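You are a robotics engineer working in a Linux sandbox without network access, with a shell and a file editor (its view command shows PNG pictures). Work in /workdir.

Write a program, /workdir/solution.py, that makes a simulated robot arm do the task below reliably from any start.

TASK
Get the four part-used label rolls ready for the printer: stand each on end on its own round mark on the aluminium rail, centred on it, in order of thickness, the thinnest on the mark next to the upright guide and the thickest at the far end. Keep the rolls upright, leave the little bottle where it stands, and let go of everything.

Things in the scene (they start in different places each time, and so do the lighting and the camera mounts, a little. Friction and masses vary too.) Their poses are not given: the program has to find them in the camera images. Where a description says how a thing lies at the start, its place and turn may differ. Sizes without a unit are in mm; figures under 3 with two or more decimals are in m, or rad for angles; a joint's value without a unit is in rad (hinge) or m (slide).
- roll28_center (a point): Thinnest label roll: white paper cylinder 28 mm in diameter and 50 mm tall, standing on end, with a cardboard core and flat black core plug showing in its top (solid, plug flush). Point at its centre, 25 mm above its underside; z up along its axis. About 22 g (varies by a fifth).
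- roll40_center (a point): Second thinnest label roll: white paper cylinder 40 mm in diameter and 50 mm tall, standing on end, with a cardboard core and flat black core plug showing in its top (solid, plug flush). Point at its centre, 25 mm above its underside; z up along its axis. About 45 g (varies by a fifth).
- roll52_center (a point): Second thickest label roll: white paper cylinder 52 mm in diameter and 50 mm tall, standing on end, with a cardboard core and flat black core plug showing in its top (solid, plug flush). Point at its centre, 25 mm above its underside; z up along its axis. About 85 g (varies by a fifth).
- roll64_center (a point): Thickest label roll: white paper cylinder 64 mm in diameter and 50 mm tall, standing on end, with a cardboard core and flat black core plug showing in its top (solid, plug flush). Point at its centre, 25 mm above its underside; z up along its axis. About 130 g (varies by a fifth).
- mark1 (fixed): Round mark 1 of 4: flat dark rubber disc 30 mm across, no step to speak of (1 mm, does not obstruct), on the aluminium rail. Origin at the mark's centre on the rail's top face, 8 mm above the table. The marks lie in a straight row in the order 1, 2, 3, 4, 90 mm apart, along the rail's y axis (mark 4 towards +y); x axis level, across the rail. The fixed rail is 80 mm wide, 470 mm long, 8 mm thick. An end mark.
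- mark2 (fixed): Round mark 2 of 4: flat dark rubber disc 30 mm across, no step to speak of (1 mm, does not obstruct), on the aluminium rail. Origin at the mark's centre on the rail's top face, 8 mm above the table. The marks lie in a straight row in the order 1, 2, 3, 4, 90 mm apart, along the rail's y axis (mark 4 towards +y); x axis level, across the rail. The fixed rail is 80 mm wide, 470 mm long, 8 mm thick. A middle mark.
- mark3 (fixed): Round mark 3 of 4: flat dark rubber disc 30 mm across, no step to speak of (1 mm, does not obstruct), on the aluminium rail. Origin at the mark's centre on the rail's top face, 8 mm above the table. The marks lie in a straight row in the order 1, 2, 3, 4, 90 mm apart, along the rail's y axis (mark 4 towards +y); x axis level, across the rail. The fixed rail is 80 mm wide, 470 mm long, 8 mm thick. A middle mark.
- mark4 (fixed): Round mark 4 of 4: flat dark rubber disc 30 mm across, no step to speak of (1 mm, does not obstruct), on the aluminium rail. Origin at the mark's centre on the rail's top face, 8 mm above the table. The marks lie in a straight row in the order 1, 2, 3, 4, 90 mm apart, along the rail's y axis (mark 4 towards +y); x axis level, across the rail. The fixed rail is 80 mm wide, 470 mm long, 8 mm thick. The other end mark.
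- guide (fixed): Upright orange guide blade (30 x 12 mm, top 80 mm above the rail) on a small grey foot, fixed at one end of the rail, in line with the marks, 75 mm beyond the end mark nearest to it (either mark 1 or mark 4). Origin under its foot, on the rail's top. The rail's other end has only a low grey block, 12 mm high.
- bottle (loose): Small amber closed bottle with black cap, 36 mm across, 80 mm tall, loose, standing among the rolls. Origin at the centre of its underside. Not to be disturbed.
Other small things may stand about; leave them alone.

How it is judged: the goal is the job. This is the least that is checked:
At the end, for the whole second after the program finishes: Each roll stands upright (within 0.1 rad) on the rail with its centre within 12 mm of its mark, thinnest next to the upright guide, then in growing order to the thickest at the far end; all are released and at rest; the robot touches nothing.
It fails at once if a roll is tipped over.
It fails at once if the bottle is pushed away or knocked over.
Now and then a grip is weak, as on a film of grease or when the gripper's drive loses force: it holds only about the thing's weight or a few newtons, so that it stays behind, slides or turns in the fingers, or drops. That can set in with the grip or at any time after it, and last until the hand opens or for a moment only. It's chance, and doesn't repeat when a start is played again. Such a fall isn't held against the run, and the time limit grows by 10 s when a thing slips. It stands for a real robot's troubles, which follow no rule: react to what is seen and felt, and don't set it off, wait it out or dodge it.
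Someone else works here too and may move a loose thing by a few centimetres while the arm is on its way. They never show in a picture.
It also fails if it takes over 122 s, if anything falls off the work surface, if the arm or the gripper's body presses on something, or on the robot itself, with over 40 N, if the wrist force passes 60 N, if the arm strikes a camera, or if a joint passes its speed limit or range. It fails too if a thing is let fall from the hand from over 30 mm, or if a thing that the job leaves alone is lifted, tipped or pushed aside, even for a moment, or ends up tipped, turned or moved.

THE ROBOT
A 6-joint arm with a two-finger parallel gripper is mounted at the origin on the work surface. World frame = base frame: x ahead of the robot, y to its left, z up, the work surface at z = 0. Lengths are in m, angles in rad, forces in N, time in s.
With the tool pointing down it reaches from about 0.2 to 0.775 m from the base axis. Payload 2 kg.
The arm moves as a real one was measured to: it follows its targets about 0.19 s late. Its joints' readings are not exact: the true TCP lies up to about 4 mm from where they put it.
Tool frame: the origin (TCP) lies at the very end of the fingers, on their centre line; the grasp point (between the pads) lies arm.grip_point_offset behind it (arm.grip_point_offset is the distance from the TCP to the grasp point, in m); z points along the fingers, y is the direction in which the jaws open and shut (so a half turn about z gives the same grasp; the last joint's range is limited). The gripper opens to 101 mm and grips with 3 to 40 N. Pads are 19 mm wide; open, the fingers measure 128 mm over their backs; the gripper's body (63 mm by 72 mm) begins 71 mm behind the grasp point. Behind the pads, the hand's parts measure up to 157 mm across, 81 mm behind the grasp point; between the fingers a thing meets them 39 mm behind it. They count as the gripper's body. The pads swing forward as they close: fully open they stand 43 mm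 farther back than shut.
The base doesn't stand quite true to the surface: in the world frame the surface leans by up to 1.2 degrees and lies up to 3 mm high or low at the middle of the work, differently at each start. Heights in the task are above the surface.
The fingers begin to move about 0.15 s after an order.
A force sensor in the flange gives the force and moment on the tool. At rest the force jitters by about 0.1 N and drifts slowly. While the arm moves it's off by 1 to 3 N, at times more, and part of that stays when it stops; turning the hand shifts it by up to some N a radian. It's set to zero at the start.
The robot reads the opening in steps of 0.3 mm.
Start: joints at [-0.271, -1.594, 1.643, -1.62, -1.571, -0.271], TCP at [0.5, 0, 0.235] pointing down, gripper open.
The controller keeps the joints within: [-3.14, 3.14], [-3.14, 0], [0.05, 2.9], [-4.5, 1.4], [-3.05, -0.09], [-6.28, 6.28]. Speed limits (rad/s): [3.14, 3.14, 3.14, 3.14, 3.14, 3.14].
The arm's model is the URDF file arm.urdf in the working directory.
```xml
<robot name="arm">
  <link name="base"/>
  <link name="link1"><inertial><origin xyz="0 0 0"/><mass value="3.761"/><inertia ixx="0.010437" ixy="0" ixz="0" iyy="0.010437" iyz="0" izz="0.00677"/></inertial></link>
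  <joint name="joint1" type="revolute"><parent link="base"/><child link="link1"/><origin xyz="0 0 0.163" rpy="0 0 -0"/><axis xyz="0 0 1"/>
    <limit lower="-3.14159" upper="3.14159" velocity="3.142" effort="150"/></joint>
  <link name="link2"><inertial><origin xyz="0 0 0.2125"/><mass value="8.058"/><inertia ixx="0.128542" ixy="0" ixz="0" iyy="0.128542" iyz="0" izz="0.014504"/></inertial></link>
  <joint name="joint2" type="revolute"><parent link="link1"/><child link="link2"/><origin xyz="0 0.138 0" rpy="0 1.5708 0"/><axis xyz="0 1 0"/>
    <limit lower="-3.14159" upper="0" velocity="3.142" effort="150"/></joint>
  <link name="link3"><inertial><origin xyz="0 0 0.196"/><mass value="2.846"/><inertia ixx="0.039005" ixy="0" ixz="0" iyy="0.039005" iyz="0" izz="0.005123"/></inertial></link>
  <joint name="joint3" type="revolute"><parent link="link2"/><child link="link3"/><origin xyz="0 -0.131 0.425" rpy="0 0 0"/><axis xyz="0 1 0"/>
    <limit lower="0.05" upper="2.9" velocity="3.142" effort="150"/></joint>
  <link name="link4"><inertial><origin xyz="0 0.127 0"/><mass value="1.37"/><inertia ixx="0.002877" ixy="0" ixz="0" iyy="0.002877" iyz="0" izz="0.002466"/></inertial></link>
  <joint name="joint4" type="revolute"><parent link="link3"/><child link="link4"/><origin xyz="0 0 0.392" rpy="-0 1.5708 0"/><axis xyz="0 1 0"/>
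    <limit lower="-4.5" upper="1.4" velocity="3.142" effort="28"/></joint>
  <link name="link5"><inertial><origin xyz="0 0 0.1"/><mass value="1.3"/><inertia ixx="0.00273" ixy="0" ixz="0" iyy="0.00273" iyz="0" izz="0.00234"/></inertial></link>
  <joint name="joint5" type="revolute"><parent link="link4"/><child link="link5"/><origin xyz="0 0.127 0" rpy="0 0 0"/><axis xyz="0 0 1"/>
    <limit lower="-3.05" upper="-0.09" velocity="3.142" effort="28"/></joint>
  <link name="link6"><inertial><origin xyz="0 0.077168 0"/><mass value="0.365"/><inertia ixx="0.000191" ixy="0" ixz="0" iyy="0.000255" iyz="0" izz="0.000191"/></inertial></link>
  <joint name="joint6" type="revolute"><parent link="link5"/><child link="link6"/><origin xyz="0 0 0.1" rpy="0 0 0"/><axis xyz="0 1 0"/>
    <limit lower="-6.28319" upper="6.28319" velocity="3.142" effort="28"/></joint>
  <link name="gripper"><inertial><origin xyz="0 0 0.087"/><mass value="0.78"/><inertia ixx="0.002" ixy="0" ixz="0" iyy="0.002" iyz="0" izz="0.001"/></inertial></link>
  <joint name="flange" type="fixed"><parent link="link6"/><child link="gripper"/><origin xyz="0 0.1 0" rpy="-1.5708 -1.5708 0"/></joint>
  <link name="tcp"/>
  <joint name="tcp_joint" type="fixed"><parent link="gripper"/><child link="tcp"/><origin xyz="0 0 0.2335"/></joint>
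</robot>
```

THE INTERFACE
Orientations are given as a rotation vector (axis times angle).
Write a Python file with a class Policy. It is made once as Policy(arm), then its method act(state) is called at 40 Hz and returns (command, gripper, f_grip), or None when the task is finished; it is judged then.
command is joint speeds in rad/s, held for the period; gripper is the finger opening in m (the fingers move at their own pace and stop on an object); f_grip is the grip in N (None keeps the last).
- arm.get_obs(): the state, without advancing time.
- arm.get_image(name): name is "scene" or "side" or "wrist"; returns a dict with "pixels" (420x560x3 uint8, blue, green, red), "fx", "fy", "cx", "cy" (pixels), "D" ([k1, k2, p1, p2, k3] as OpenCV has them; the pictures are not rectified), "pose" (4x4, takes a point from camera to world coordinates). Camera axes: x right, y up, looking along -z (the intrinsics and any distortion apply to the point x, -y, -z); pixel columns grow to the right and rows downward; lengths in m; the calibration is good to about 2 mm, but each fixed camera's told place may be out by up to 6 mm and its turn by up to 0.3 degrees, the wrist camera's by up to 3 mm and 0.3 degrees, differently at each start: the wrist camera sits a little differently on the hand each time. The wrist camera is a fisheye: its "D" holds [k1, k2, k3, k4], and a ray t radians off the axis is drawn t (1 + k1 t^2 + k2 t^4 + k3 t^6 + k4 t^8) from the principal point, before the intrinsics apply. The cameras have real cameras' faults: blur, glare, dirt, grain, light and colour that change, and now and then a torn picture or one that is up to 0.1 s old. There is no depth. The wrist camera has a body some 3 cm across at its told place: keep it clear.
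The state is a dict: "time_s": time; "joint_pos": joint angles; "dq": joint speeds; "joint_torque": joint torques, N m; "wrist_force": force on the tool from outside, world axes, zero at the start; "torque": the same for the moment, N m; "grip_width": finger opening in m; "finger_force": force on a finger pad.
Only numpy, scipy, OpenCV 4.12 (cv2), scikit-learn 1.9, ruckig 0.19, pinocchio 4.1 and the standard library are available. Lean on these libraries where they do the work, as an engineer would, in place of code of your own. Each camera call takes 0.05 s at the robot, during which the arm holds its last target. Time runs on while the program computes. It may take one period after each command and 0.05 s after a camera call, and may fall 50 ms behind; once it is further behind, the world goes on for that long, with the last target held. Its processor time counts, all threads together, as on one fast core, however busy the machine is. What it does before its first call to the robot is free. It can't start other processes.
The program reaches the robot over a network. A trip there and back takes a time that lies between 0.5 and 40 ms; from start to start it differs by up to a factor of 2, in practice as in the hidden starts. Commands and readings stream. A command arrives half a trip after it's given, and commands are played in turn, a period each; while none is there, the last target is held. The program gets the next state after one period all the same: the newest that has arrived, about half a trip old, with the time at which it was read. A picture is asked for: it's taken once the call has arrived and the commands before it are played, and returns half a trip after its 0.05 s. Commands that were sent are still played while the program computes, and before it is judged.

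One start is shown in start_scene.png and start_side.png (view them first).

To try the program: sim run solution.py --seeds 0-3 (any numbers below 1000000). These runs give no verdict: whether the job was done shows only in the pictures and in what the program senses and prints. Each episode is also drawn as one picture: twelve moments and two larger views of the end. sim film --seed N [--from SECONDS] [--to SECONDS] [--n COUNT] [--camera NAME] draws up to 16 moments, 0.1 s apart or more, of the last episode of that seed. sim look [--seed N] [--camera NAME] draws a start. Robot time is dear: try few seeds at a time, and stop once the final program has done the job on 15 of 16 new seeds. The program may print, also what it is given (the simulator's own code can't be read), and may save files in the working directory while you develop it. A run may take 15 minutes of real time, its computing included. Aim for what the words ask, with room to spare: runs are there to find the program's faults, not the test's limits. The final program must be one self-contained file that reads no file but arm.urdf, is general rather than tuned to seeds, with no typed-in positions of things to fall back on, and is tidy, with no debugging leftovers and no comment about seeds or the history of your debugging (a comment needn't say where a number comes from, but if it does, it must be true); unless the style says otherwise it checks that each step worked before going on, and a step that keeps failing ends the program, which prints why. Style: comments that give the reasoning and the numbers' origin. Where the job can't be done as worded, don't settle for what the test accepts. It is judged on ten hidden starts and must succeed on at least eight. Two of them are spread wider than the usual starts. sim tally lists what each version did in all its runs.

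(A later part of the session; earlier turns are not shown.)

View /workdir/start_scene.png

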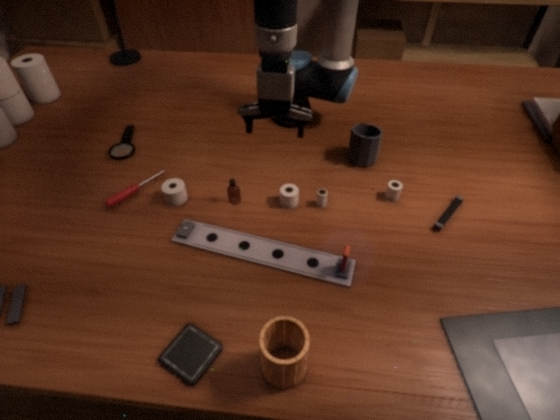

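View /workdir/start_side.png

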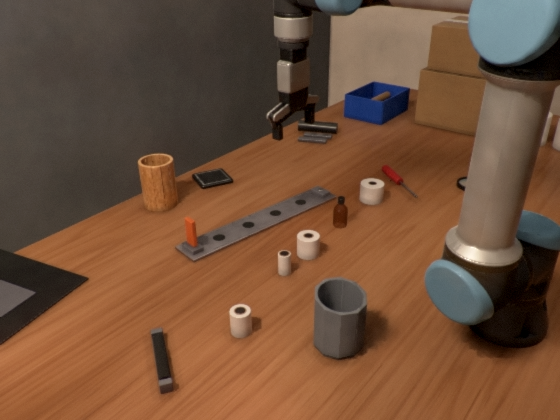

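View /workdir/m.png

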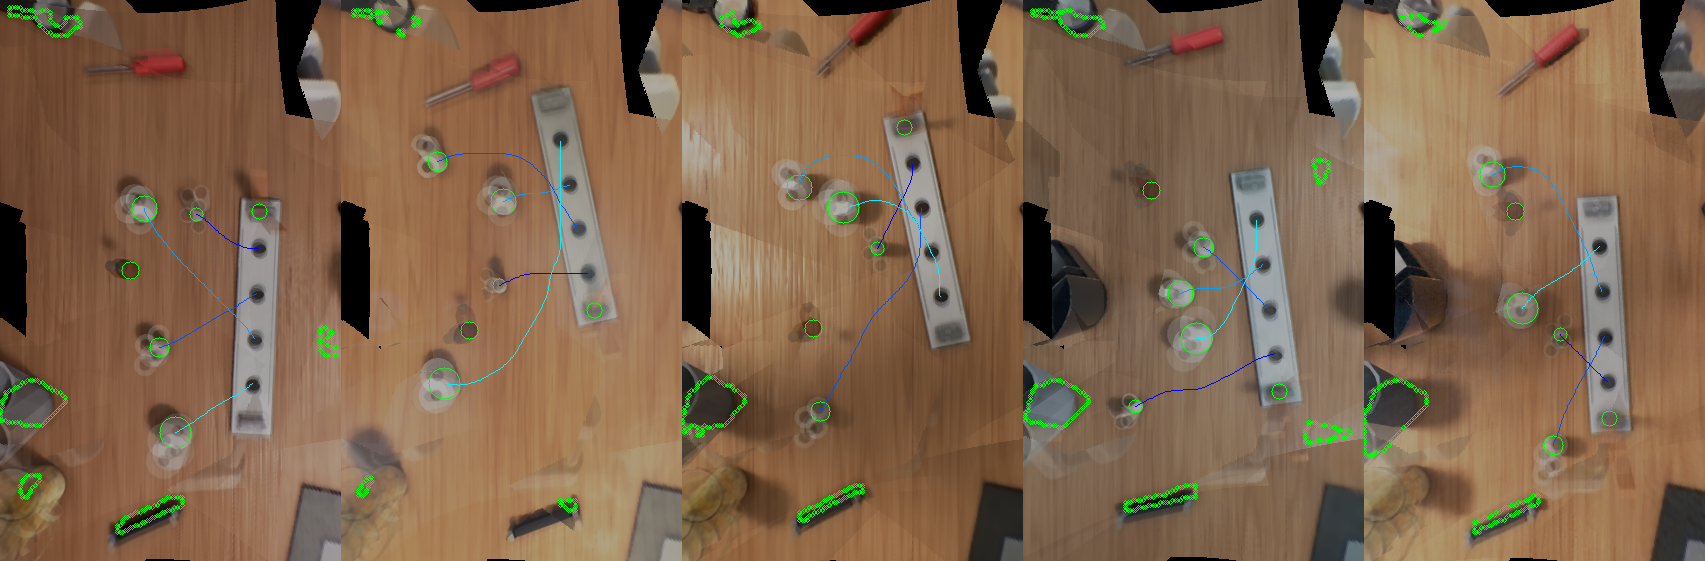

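```bash
cd /workdir; cat > dev/dv.py <<'E'
import sys,pickle,glob,time,cv2,numpy as np
sys.path.insert(0,'.')
import solution as S
out=[]
for f in [sorted(glob.glob('data/c*'))[k] for k in (0,1)]:
    im,log=pickle.load(open(f,'rb'))
    im=[i for i in im if i['name']=='wrist'][:6]
    sc=S.Scene()
    V=[S.View(i,i['T'],.1007,sc.frames) for i in im]
    si=[]
    for v in V: si+=S.find_rolls(v)+S.find_marks(v)
    sc.build(V,si)
    for v in V:
        I=v.pixels.copy(); I[v.open_sight==0,1]=120
        for s in si:
            if s.view is v:
                u=v._project(np.r_[v.hit(s.ray,0),0],v.pose)[0].astype(int); cv2.putText(I,str(s.kind) if s.kind>=0 else 'm',tuple(u),0,.6,(255,0,0),2)
        g=S.workspace(.002)
        for xy in S.peaks(S.bottle_score(v,g),g,.38):
            u=v._project(np.r_[xy,.08],v.pose)[0].astype(int); cv2.circle(I,tuple(u),4,(0,255,255),1)
        out.append(I)
cv2.imwrite('m.png',np.vstack([np.hstack(out[k:k+3]) for k in (0,3,6,9)]))
E
python dev/dv.py
```

View /workdir/m.png

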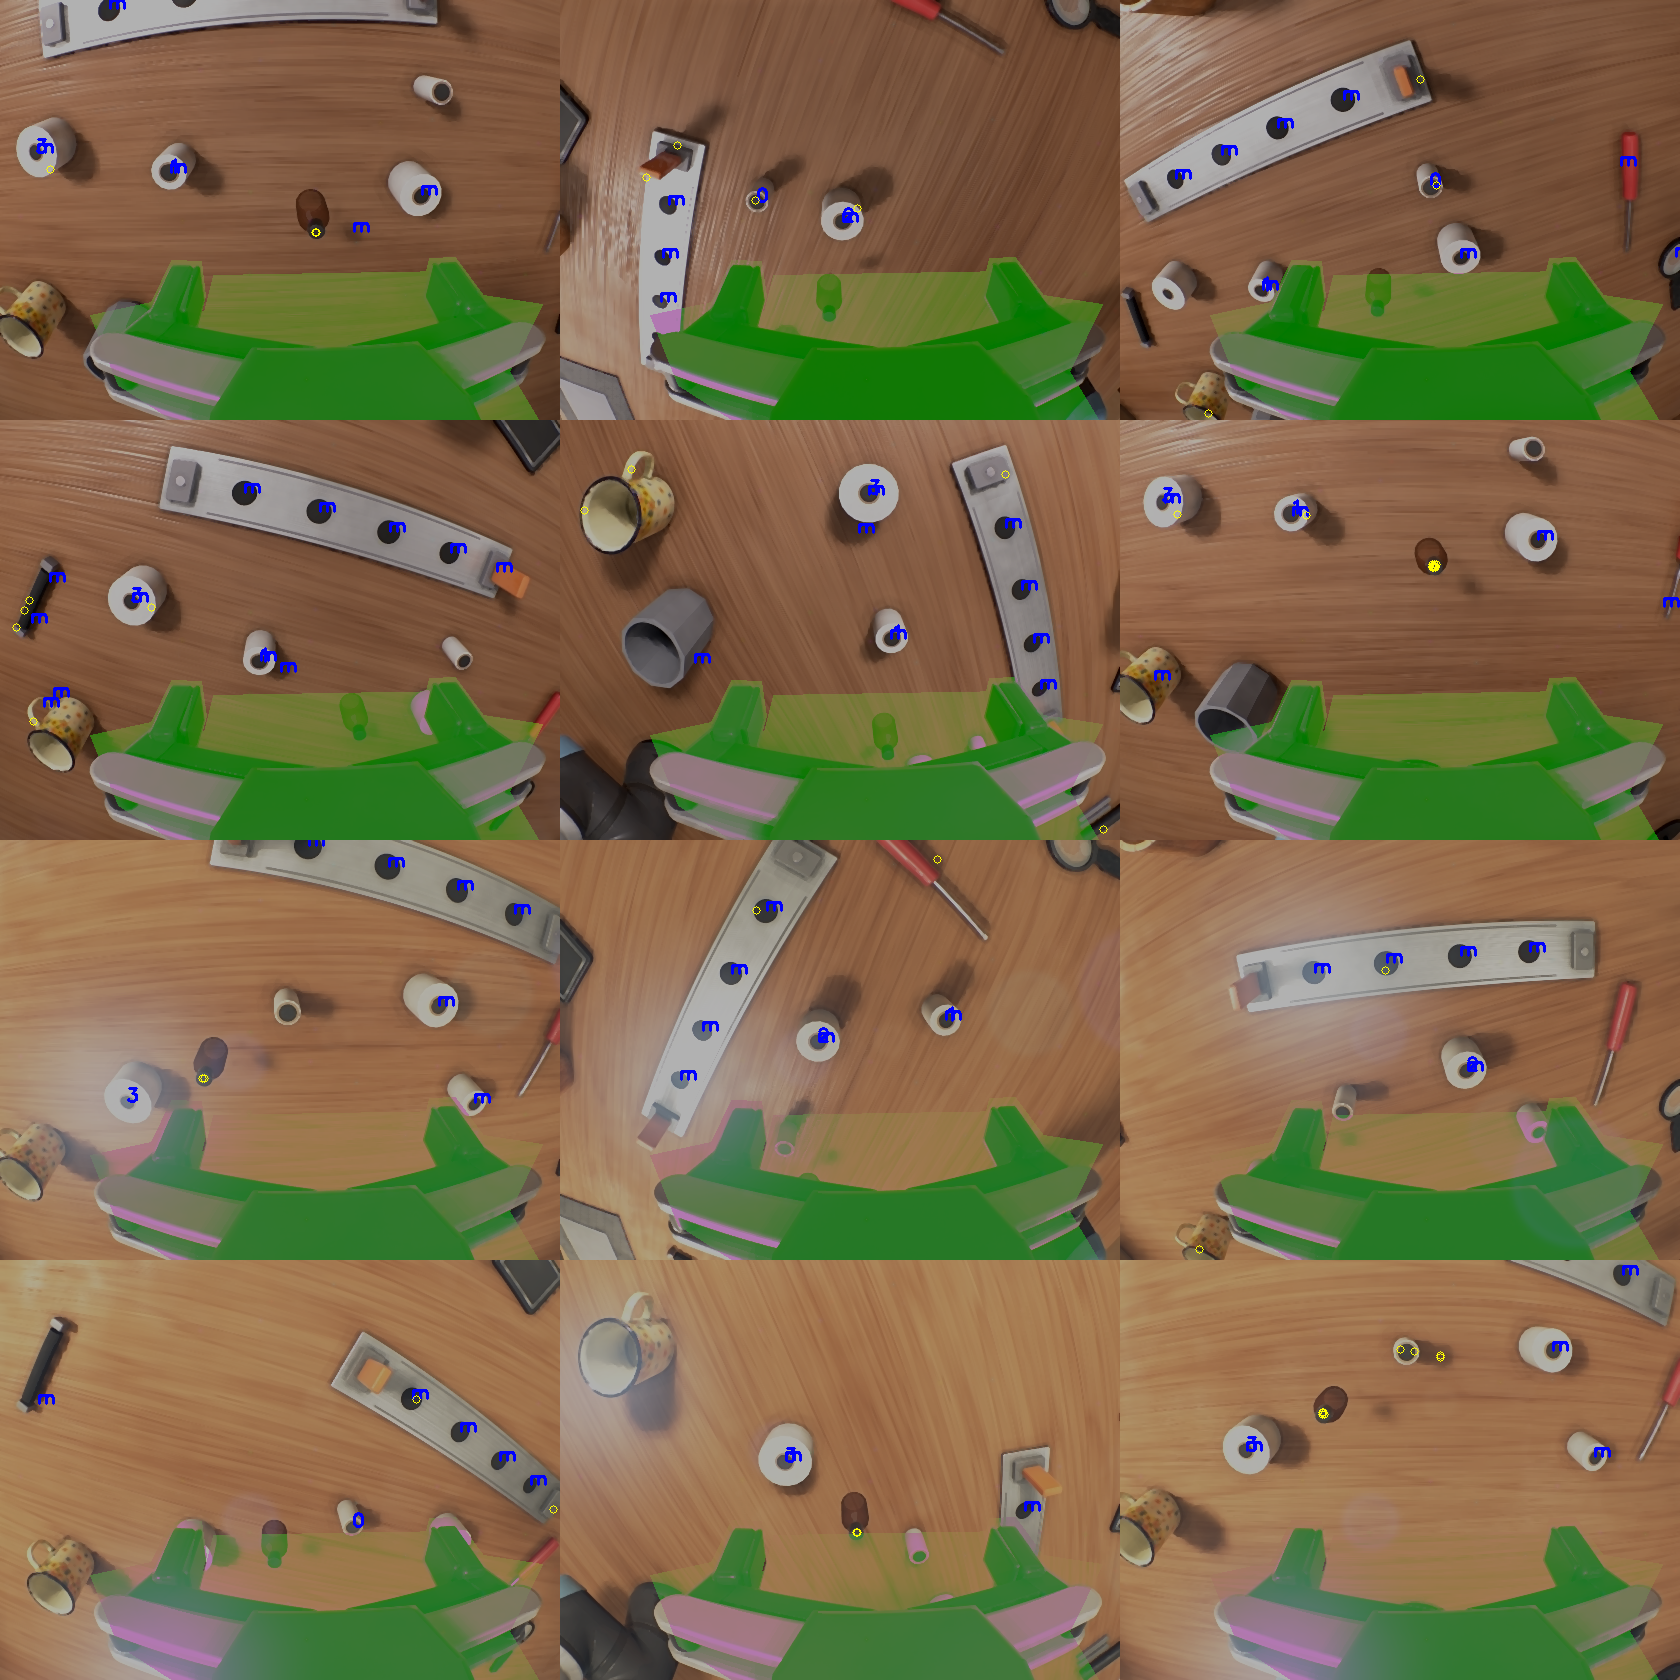

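```bash
cd /workdir; python - <<'E'
s=open('solution.py').read()
def rep(a,b):
    global s
    assert s.count(a)==1,(s.count(a),a); s=s.replace(a,b)
def between(a,b,new):
    global s
    i=s.index(a); j=s.index(b,i); s=s[:i]+new+s[j:]
rep('''        body = face(0.032, -0.036, 0.036, 0.086)
        parts = [body + face(0.032, -0.036, 0.036, 0.15)]
''','''        parts = [face(LINK_HALF_WIDTH, -0.03, 0.03, 0.095) + face(0.032, -0.036, 0.036, 0.15)]
''')
rep('''            parts.append(joint + face(LINK_HALF_WIDTH, inner, side * (pad + KNUCKLE_OUT), root + 0.02)
                         + face(LINK_HALF_WIDTH, 0, side * 0.045, 0.11))
''','''            knuckle = side * (pad + KNUCKLE_OUT + 0.005)
            parts.append(joint + face(LINK_HALF_WIDTH, outer, knuckle, root + 0.025)
                         + face(LINK_HALF_WIDTH, 0, side * 0.055, 0.12))
''')
between('def spokes(','def fit_disc','''def spokes(view, xy, z, reach):
    """The picture along 48 spokes from a point: radii, directions, colours[spoke, radius]."""
    grid = Grid.around(xy, reach, 0.0005)
    picture = cv2.GaussianBlur(view.plan(grid, z)[0], (0, 0), 0.8)
    radii = np.arange(0, reach, 0.00025)
    return radii, AROUND, grid.sample(picture, xy + AROUND[:, None] * radii[:, None])


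''')
rep('''        radii, directions, levels = spokes(view, xy, z, radius + 0.006)
''','''        radii, directions, colours = spokes(view, xy, z, radius + 0.006)
        levels = colours[..., 0]
''')
rep('''    def points(self):''','''    def sample(self, picture, points):
        """Read a picture laid out on this grid at a 2-D array of points."""
        cells = ((points - self.low) / self.step).astype(np.float32)
        return cv2.remap(picture, cells, None, cv2.INTER_LINEAR)

    def points(self):''')
rep('''def turned(''','''AROUND = heading(np.linspace(0, 2 * np.pi, 48, endpoint=False)).T


def turned(''')
between('def roll_kind(','def find_discs','''def roll_evidence(view, xy, z):
    """For a dark disc: how clearly it has a cardboard ring, and a rim at each roll's radius."""
    radii, directions, colours = spokes(view, xy, z, 0.040)

    def band(low, high):
        return colours[:, (radii >= low) & (radii <= high)].mean(axis=1)

    paper = band(0.0122, 0.0132)
    ring = warmth(band(0.0098, 0.0112))
    cardboard = np.median(ring - np.maximum(warmth(band(0.003, 0.007)), warmth(paper)))
    # On the half toward the camera the roll's own white side lies beyond the rim.
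    far = directions @ (xy - view.pose[:2, 3]) > 0
    rims = []
    for d in DIAMETERS:
        # The bands stay on their sides of the rim with the height a few per cent wrong.
        inside = np.minimum(band(0.43 * d, 0.47 * d), paper)
        outside = band(0.54 * d, 0.54 * d + 0.002)
        rims.append(np.median((log_level(inside) - log_level(outside))[far, 0]))
    return cardboard, np.array(rims)


''')
rep('''    kinds = [(roll_kind(view, xy, z), xy) for xy in find_discs(view, z, CORE_RADIUS)]
    return [Sighting(kind, view, view.ray_to(xy, z)) for kind, xy in kinds if kind is not None]
''','''    found = []
    for xy in find_discs(view, z, CORE_RADIUS):
        cardboard, rims = roll_evidence(view, xy, z)
        if rims.max() > 0.15:
            found.append(Sighting(int(rims.argmax()), view, view.ray_to(xy, z)))
    return found
''')
rep('''    return [Sighting(MARK, view, view.ray_to(xy, MARK_TOP))
            for xy in find_discs(view, MARK_TOP, MARK_RADIUS)]
''','''    """Dark discs of a mark's size on something much greyer than the wood."""
    wood = np.median(warmth(view.pixels[::8, ::8].astype(float))[view.open_sight[::8, ::8] > 0])
    return [Sighting(MARK, view, view.ray_to(xy, MARK_TOP))
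            for xy in find_discs(view, MARK_TOP, MARK_RADIUS)
            if np.percentile(warmth(spokes(view, xy, MARK_TOP, 0.024)[2][:, -8]), 70) < 0.6 * wood]
''')
rep('''

# --------------------------------------------------------------------------------- scene''','''

def bottle_outline(view, xy):
    """The share of the glass's outline at xy along which the picture is darker inside."""
    camera = view.pose[:3, 3]
    # Laid out on the table, the shoulder's circle is enlarged and pushed away from the camera.
    scale = camera[2] / (camera[2] - SHOULDER_HEIGHT)
    away = (xy - camera[:2]) * (scale - 1)
    shoulder = AROUND @ away + BOTTLE_RADIUS * (scale - 1) > 0
    outline = xy + np.where(shoulder[:, None], away + scale * BOTTLE_RADIUS * AROUND,
                            BOTTLE_RADIUS * AROUND)
    grid = Grid.around(xy + away / 2, np.abs(away).max() / 2 + 0.035, 0.001)
    picture = cv2.GaussianBlur(view.plan(grid, 0)[0], (0, 0), 1.0)
    inside, outside = grid.sample(picture, np.stack([outline + k * AROUND for k in (-0.005, 0.004)]))
    darker = log_level(outside[:, 1]) - log_level(inside[:, 1]) > 0.15
    amber = warmth(inside) > 0.5 * np.median(warmth(outside))
    return np.mean(darker & amber)


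def find_bottles(view, grid):
    """Places where this picture may show the bottle, as (score, xy)."""
    score = bottle_score(view, grid)
    top = (score >= cv2.dilate(score, np.ones((7, 7)))) & (score > 0.3)
    labels, count = ndimage.label(top)  # a peak can be flat-topped
    places = [grid.at(*cell) for cell in ndimage.center_of_mass(top, labels, range(1, count + 1))]
    return [(s * bottle_outline(view, xy), xy)
            for s, xy in zip(ndimage.maximum(score, labels, range(1, count + 1)), places)]


# --------------------------------------------------------------------------------- scene''')
between('        grid = workspace(0.002)\n        allowed','    def _map_clutter','''        found = [(score, xy) for view in views for score, xy in find_bottles(view, view.footprint(0.002))
                 if score > 0.2 and self.off_rail(xy) > 0]
        support = [sum(s**2 for s, other in found if np.linalg.norm(other - xy) < 0.008)
                   for _, xy in found]
        if not found or max(support) < BOTTLE_SURE**2:
            return False
        self.bottle = found[np.argmax(support)][1]
        return True

''')
between('        grid = Grid.around(self.bottle','        return set(places)','''        found = find_bottles(view, Grid.around(self.bottle, 0.09, 0.002))
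        score, xy = max(found, key=lambda f: f[0], default=(0, None))
        if score > BOTTLE_SURE:
            self.bottle = xy
''')
rep("TRIES = 5","BOTTLE_SURE = 0.35\nTRIES = 5")
rep("np.r_[[0.003] * 3,","np.r_[[0.005] * 3,")
rep("(looks >= 2) & ~free","(looks > 0) & ~free")
rep("(0.43, 0.0, 0.27, 0.0)","(0.41, 0.0, 0.27, 0.0)")
open('solution.py','w').write(s)
t=open('dev/off.py').read()
i=t.index("    g=S.workspace(.002);"); j=t.index("    print('   guide'")
t=t[:i]+'''    g=S.workspace(.002); b=[S.find_bottles(v,v.footprint(.002)) for v in V]
    print('   bottle',*[np.array([max([s for s,xy in x if (np.linalg.norm(xy-sc.bottle)<.012)==k],default=0)*100 for x in b]) for k in (True,False)])
'''+t[j:]
t=t.replace("S.View(i,i['T'],.1007,","S.View(i,i['T'],i.get('w',.1007),")
open('dev/off.py','w').write(t)
E
python dev/off.py
cat > dev/mk.sh <<'E'
#!/bin/bash
# solution + recorder
cd /workdir; cat solution.py > dev/rec.py; cat >> dev/rec.py <<'P'

import pickle, os, time
_P=Policy
class _Arm:
    def __init__(s,a,p): s.a,s.p=a,p
    def get_image(s,n):
        im=s.a.get_image(n); r=s.p.robot
        s.p.im.append(dict(im,name=n,T=r._tool(r.state['joint_pos']),w=r.state['grip_width'],t=r.state['time_s'])); return im
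class Policy(_P):
    def __init__(s,arm):
        s.im=[]; s.log=[]; super().__init__(_Arm(arm,s)); s.name='data/r%d_%d.pkl'%(time.time()%100000,int.from_bytes(os.urandom(2)))
    def act(s,st):
        try: r=super().act(st)
        except Exception:
            pickle.dump((s.im,s.log),open(s.name,'wb')); print(s.name); raise
        s.log.append((st,r,s.robot.aim,s.robot.pose))
        if r is None:
            print(s.name, 'seat',np.round(s.scene.frames.seat[:3,3]*1e3,1),np.round(pin.log3(s.scene.frames.seat[:3,:3])*1e3,1)); pickle.dump((s.im,s.log),open(s.name,'wb'))
        return r
P
E
chmod +x dev/mk.sh
```

View /workdir/m.png

```text
data/c17992135324.pkl None t 0.53 0.43
 seat [-1.2 -0.7  1.1] [  2.5  -3.2 -14.5] table [  6.9 -15.2  -0. ] -2.294662061784034 rail [671.1  70.7  92.3] bottle [418.  -20.2]
   0 [ 552.3 -130.9] (0, array([ 12.7, -21.5])) (1, array([ 0.5, -1.4])) (2, array([ 1. , -1.2])) (3, array([ 0.3, -1.4])) (5, array([0., 0.]))
   1 [479.1 134. ] (0, array([0.1, 0.2])) (2, array([ 187.7, -280.7])) (2, array([-0.4,  0.3])) (3, array([-0.3,  0.3])) (4, array([-0.4,  1.1])) (5, array([0., 0.]))
   2 [ 446.5 -141.9] (0, array([ 0.7, -0.9])) (1, array([ 1.1, -0.4])) (2, array([ 0.8, -1.2])) (5, array([0., 0.]))
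   3 [513.5 305.1] (0, array([-0.6, -1.3])) (2, array([-0.3, -1.1])) (3, array([164.7, -42.9])) (3, array([ 0.2, -1.6])) (4, array([-1. , -1.5])) (5, array([0., 0.]))
   marks [264.7 206.5   0.  208.  244.6   0.3   0.4   0.6 619.7 268.2  82.2   0.1   0.2   0.3 214.7   0.2   0.6   0.4   0.3 213.6   0.3 204.4   0.4   0.3 193.1   0.1   0.1 178.9
 254.9 198.2 199.3]
   bottle [42.  72.1 70.  59.2  0.  44.5] [27.2 22.5 26.9 24.2 22.7 21.5]
   guide [array([ 6.2,  9.3, 10.2]), array([0. , 1.3, 0.3, 0.5])]
    0 [ 0.  70.3] [-80.   25.4] 0.049 0.03
    1 [ 0.  87.4] [ 0.  89.9] 0.049 0.03
    2 [ 0.  40.6] [ 0.  88.7] 0.049 0.04
    3 [15.6 27.4] [15.6 75. ] 0.049 0.03
data/c17992135326.pkl None t 0.45 0.43
 seat [-0.9  0.8  1.6] [  3.6   1.1 -10.4] table [14.6  2.2  0. ] -2.0485032955905242 rail [ 625.1 -146.   258.3] bottle [418.  99.]
   0 [476.7  10.7] (0, array([-0.4, -0.3])) (1, array([0.3, 0.3])) (2, array([-0.2, -0.8])) (3, array([-0.1, -0.8])) (4, array([-0.2,  0.3])) (5, array([0., 0.]))
   1 [ 352.5 -236. ] (0, array([-0.1, -0.4])) (1, array([-0.1, -0.3])) (2, array([ 0.1, -0.5])) (5, array([0., 0.]))
   2 [ 485.  -157.3] (0, array([-1.4,  0.7])) (1, array([0.2, 0.2])) (2, array([ 1. , -0.6])) (5, array([0., 0.]))
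   3 [368.4 207. ] (0, array([-0.3, -0.2])) (4, array([-0.3, -0.1])) (5, array([0., 0.]))
   marks [  0.2 271.5   0.2 143.9   0.1   0.2   0.3   0.2 142.9   0.1   0.2   0.2   0.3 156.    0.3   0.4   0.1   0.4   0.4   0.5  69.    0.9 361.5   0.3 261.3 135.  382.6]
   bottle [19.5  0.   0.  53.9 52.  50.3] [20.9 19.8 14.1 16.1  9.5 33. ]
   guide [array([1.2, 1.7, 7.4, 8.7]), array([1.3, 1.5, 3.1, 1.6])]
    0 [ 0.  36.6] [68.4 25. ] 0.049 0.02
    1 [  0.  101.9] [ 0.  87.7] 0.049 0.03
    2 [  0.  104.5] [  0. 132.] 0.049 0.02
    3 [ 0.  31.3] [ 0.  96.1] 0.049 0.05
data/c17992135330.pkl None t 0.57 0.46
 seat [-0.2 -0.5  0.5] [  3.3   0.1 -15.8] table [-2.4 14.9  0. ] -1.1453714573231828 rail [ 648.4 -100.7   78. ] bottle [422.   93.8]
   0 [550.5 -63.8] (0, array([0.8, 0.1])) (1, array([0.2, 0. ])) (2, array([ 0.3, -0.9])) (3, array([ 0.7, -0.8])) (5, array([0., 0.]))
   1 [438.1 263.2] (0, array([-0.4, -0.1])) (3, array([-0.3, -0.7])) (4, array([ 113.1, -326.6])) (4, array([-0.6,  0. ])) (5, array([0., 0.]))
   2 [ 393.6 -186.4] (0, array([0.1, 0.2])) (1, array([0.2, 0.2])) (2, array([-0.1, -0.4])) (2, array([284.4, 263.1])) (5, array([0., 0.]))
   3 [ 482.4 -145.9] (0, array([-0.2,  0.2])) (1, array([0. , 0.2])) (2, array([-0.2, -0.3])) (5, array([0., 0.]))
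   marks [  0.6 249.3 164.7   0.3   0.5 364.3  74.6   0.2 246.3   0.1 160.6   0.1   0.2   0.2 261.  178.8   0.2   0.2   0.3   0.1   0.2   0.3   0.4 357.2   1.  331.4 240.3 157.9
 355.5]
   bottle [48.3  0.   0.  58.1 56.8 50. ] [26.4 18.5 28.1 26.4 16.1 13.3]
   guide [array([8.6, 8.5, 7. , 8.6, 7.7]), array([2. , 0.5, 0.5, 0.6])]
    0 [ 0.  41.7] [69.1 25.2] 0.049 0.03
    1 [ 0.  93.3] [ 0.  73.3] 0.049 0.06
    2 [ 0.  47.3] [ 0.  83.7] 0.049 0.04
    3 [ 0.  50.4] [  0. 109.] 0.049 0.04
data/c17992135430.pkl None t 0.52 0.45
 seat [0.5 0.4 0.3] [  2.5   0.5 -16.5] table [13.3 -5.6  0. ] -0.21249379024460047 rail [645.4  13.  262. ] bottle [ 415.  -181.4]
   0 [385.5 252.4] (0, array([ 0.7, -1. ])) (3, array([ 0.5, -1.3])) (4, array([-0.3, -0.9])) (5, array([0., 0.]))
   1 [521.5 -66. ] (0, array([-0.2,  0. ])) (1, array([-0.1, -0. ])) (2, array([-0. , -0.6])) (3, array([-1. , -0.3])) (4, array([-0.4,  0.2])) (5, array([0., 0.]))
   2 [476.1  25.6] (0, array([-0.1, -0.1])) (1, array([-0.1,  0.4])) (2, array([-0.2, -0.8])) (3, array([-0.3, -0.1])) (4, array([-0.5,  0.2])) (5, array([0., 0.]))
   3 [507.2 115.3] (0, array([-0.1, -0.3])) (2, array([-0.2, -1. ])) (3, array([ 0.5, -0.7])) (4, array([-0.2, -1.1])) (5, array([0., 0.]))
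   marks [  0.6 122.3   0.3 185.9   0.1 168.5   0.3 210.9   0.3 118.3   0.4 180.5   0.7 542.3   0.3 138.5   0.3 199.9   0.3 178.    0.3  71.3   0.3 127.3   0.3 190.9   0.4 171.4
   0.6  76.7   0.3 166.7   0.2 147.8   0.1 471.9]
   bottle [55.2 40.4 55.3  0.   0.  49.1] [14.  15.9 15.3  9.2 22.  23.3]
   guide [array([4.7, 5.7, 4.5, 2.9]), array([-1.2, -0.2, -1.3, -1.1])]
    0 [ 0.  58.5] [72.1 25. ] 0.049 0.04
    1 [ 0.  34.1] [ 0.  88.5] 0.049 0.03
    2 [23.  26.1] [23.  92.2] 0.049 0.03
    3 [17.7 25.7] [17.7 59.2] 0.049 0.03
data/c17992135431.pkl None t 0.57 0.47
 seat [-1.8  0.2 -0.6] [  3.   -2.2 -15.3] table [ 3.1 18.  -0. ] 1.181758226934686 rail [638.9  66.9 266.4] bottle [ 462.  -137.8]
   0 [551.5 108.2] (0, array([ 0.4, -0.6])) (2, array([0.6, 0.1])) (3, array([ 0.8, -0.5])) (4, array([-0.1,  0.6])) (5, array([0., 0.]))
   1 [539.3 329.1] (0, array([-0.5,  0. ])) (2, array([-0.7, -0.3])) (3, array([-0.8, -0.9])) (4, array([-0.5, -0.6])) (5, array([0., 0.]))
   2 [ 417.2 -211. ] (0, array([-0.5, -0.1])) (1, array([0.2, 0.3])) (2, array([-0.4, -0.3])) (5, array([0., 0.]))
   3 [477.3  55.6] (0, array([-0.3, -0. ])) (3, array([-0.2, -0.7])) (4, array([-0.4,  0.3])) (5, array([0., 0.]))
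   marks [286.3   0.3   0.2 175.6   0.2   0.1  74.5 197.5 258.9   0.2   0.4   0.4   0.2   0.2   0.3   0.5   0.4   0.4 181.7   0.4   0.5 187.3 159.4   0.7   0.3   0.2 162.5 276.7
 165.8 189.1]
   bottle [51.9 52.1 47.2  0.   0.  42.5] [22.3 10.1 16.4 16.1 25.2 18.4]
   guide [array([7.4, 6.9, 3.5, 7.3]), array([0.4, 0.2, 0.1, 0.3])]
    0 [ 0.  34.5] [76.9 25.1] 0.049 0.03
    1 [ 0.  39.4] [ 0.  66.8] 0.049 0.03
    2 [28.  24.7] [28.  56.7] 0.049 0.04
    3 [ 0.  50.7] [  0. 125.] 0.049 0.03
```

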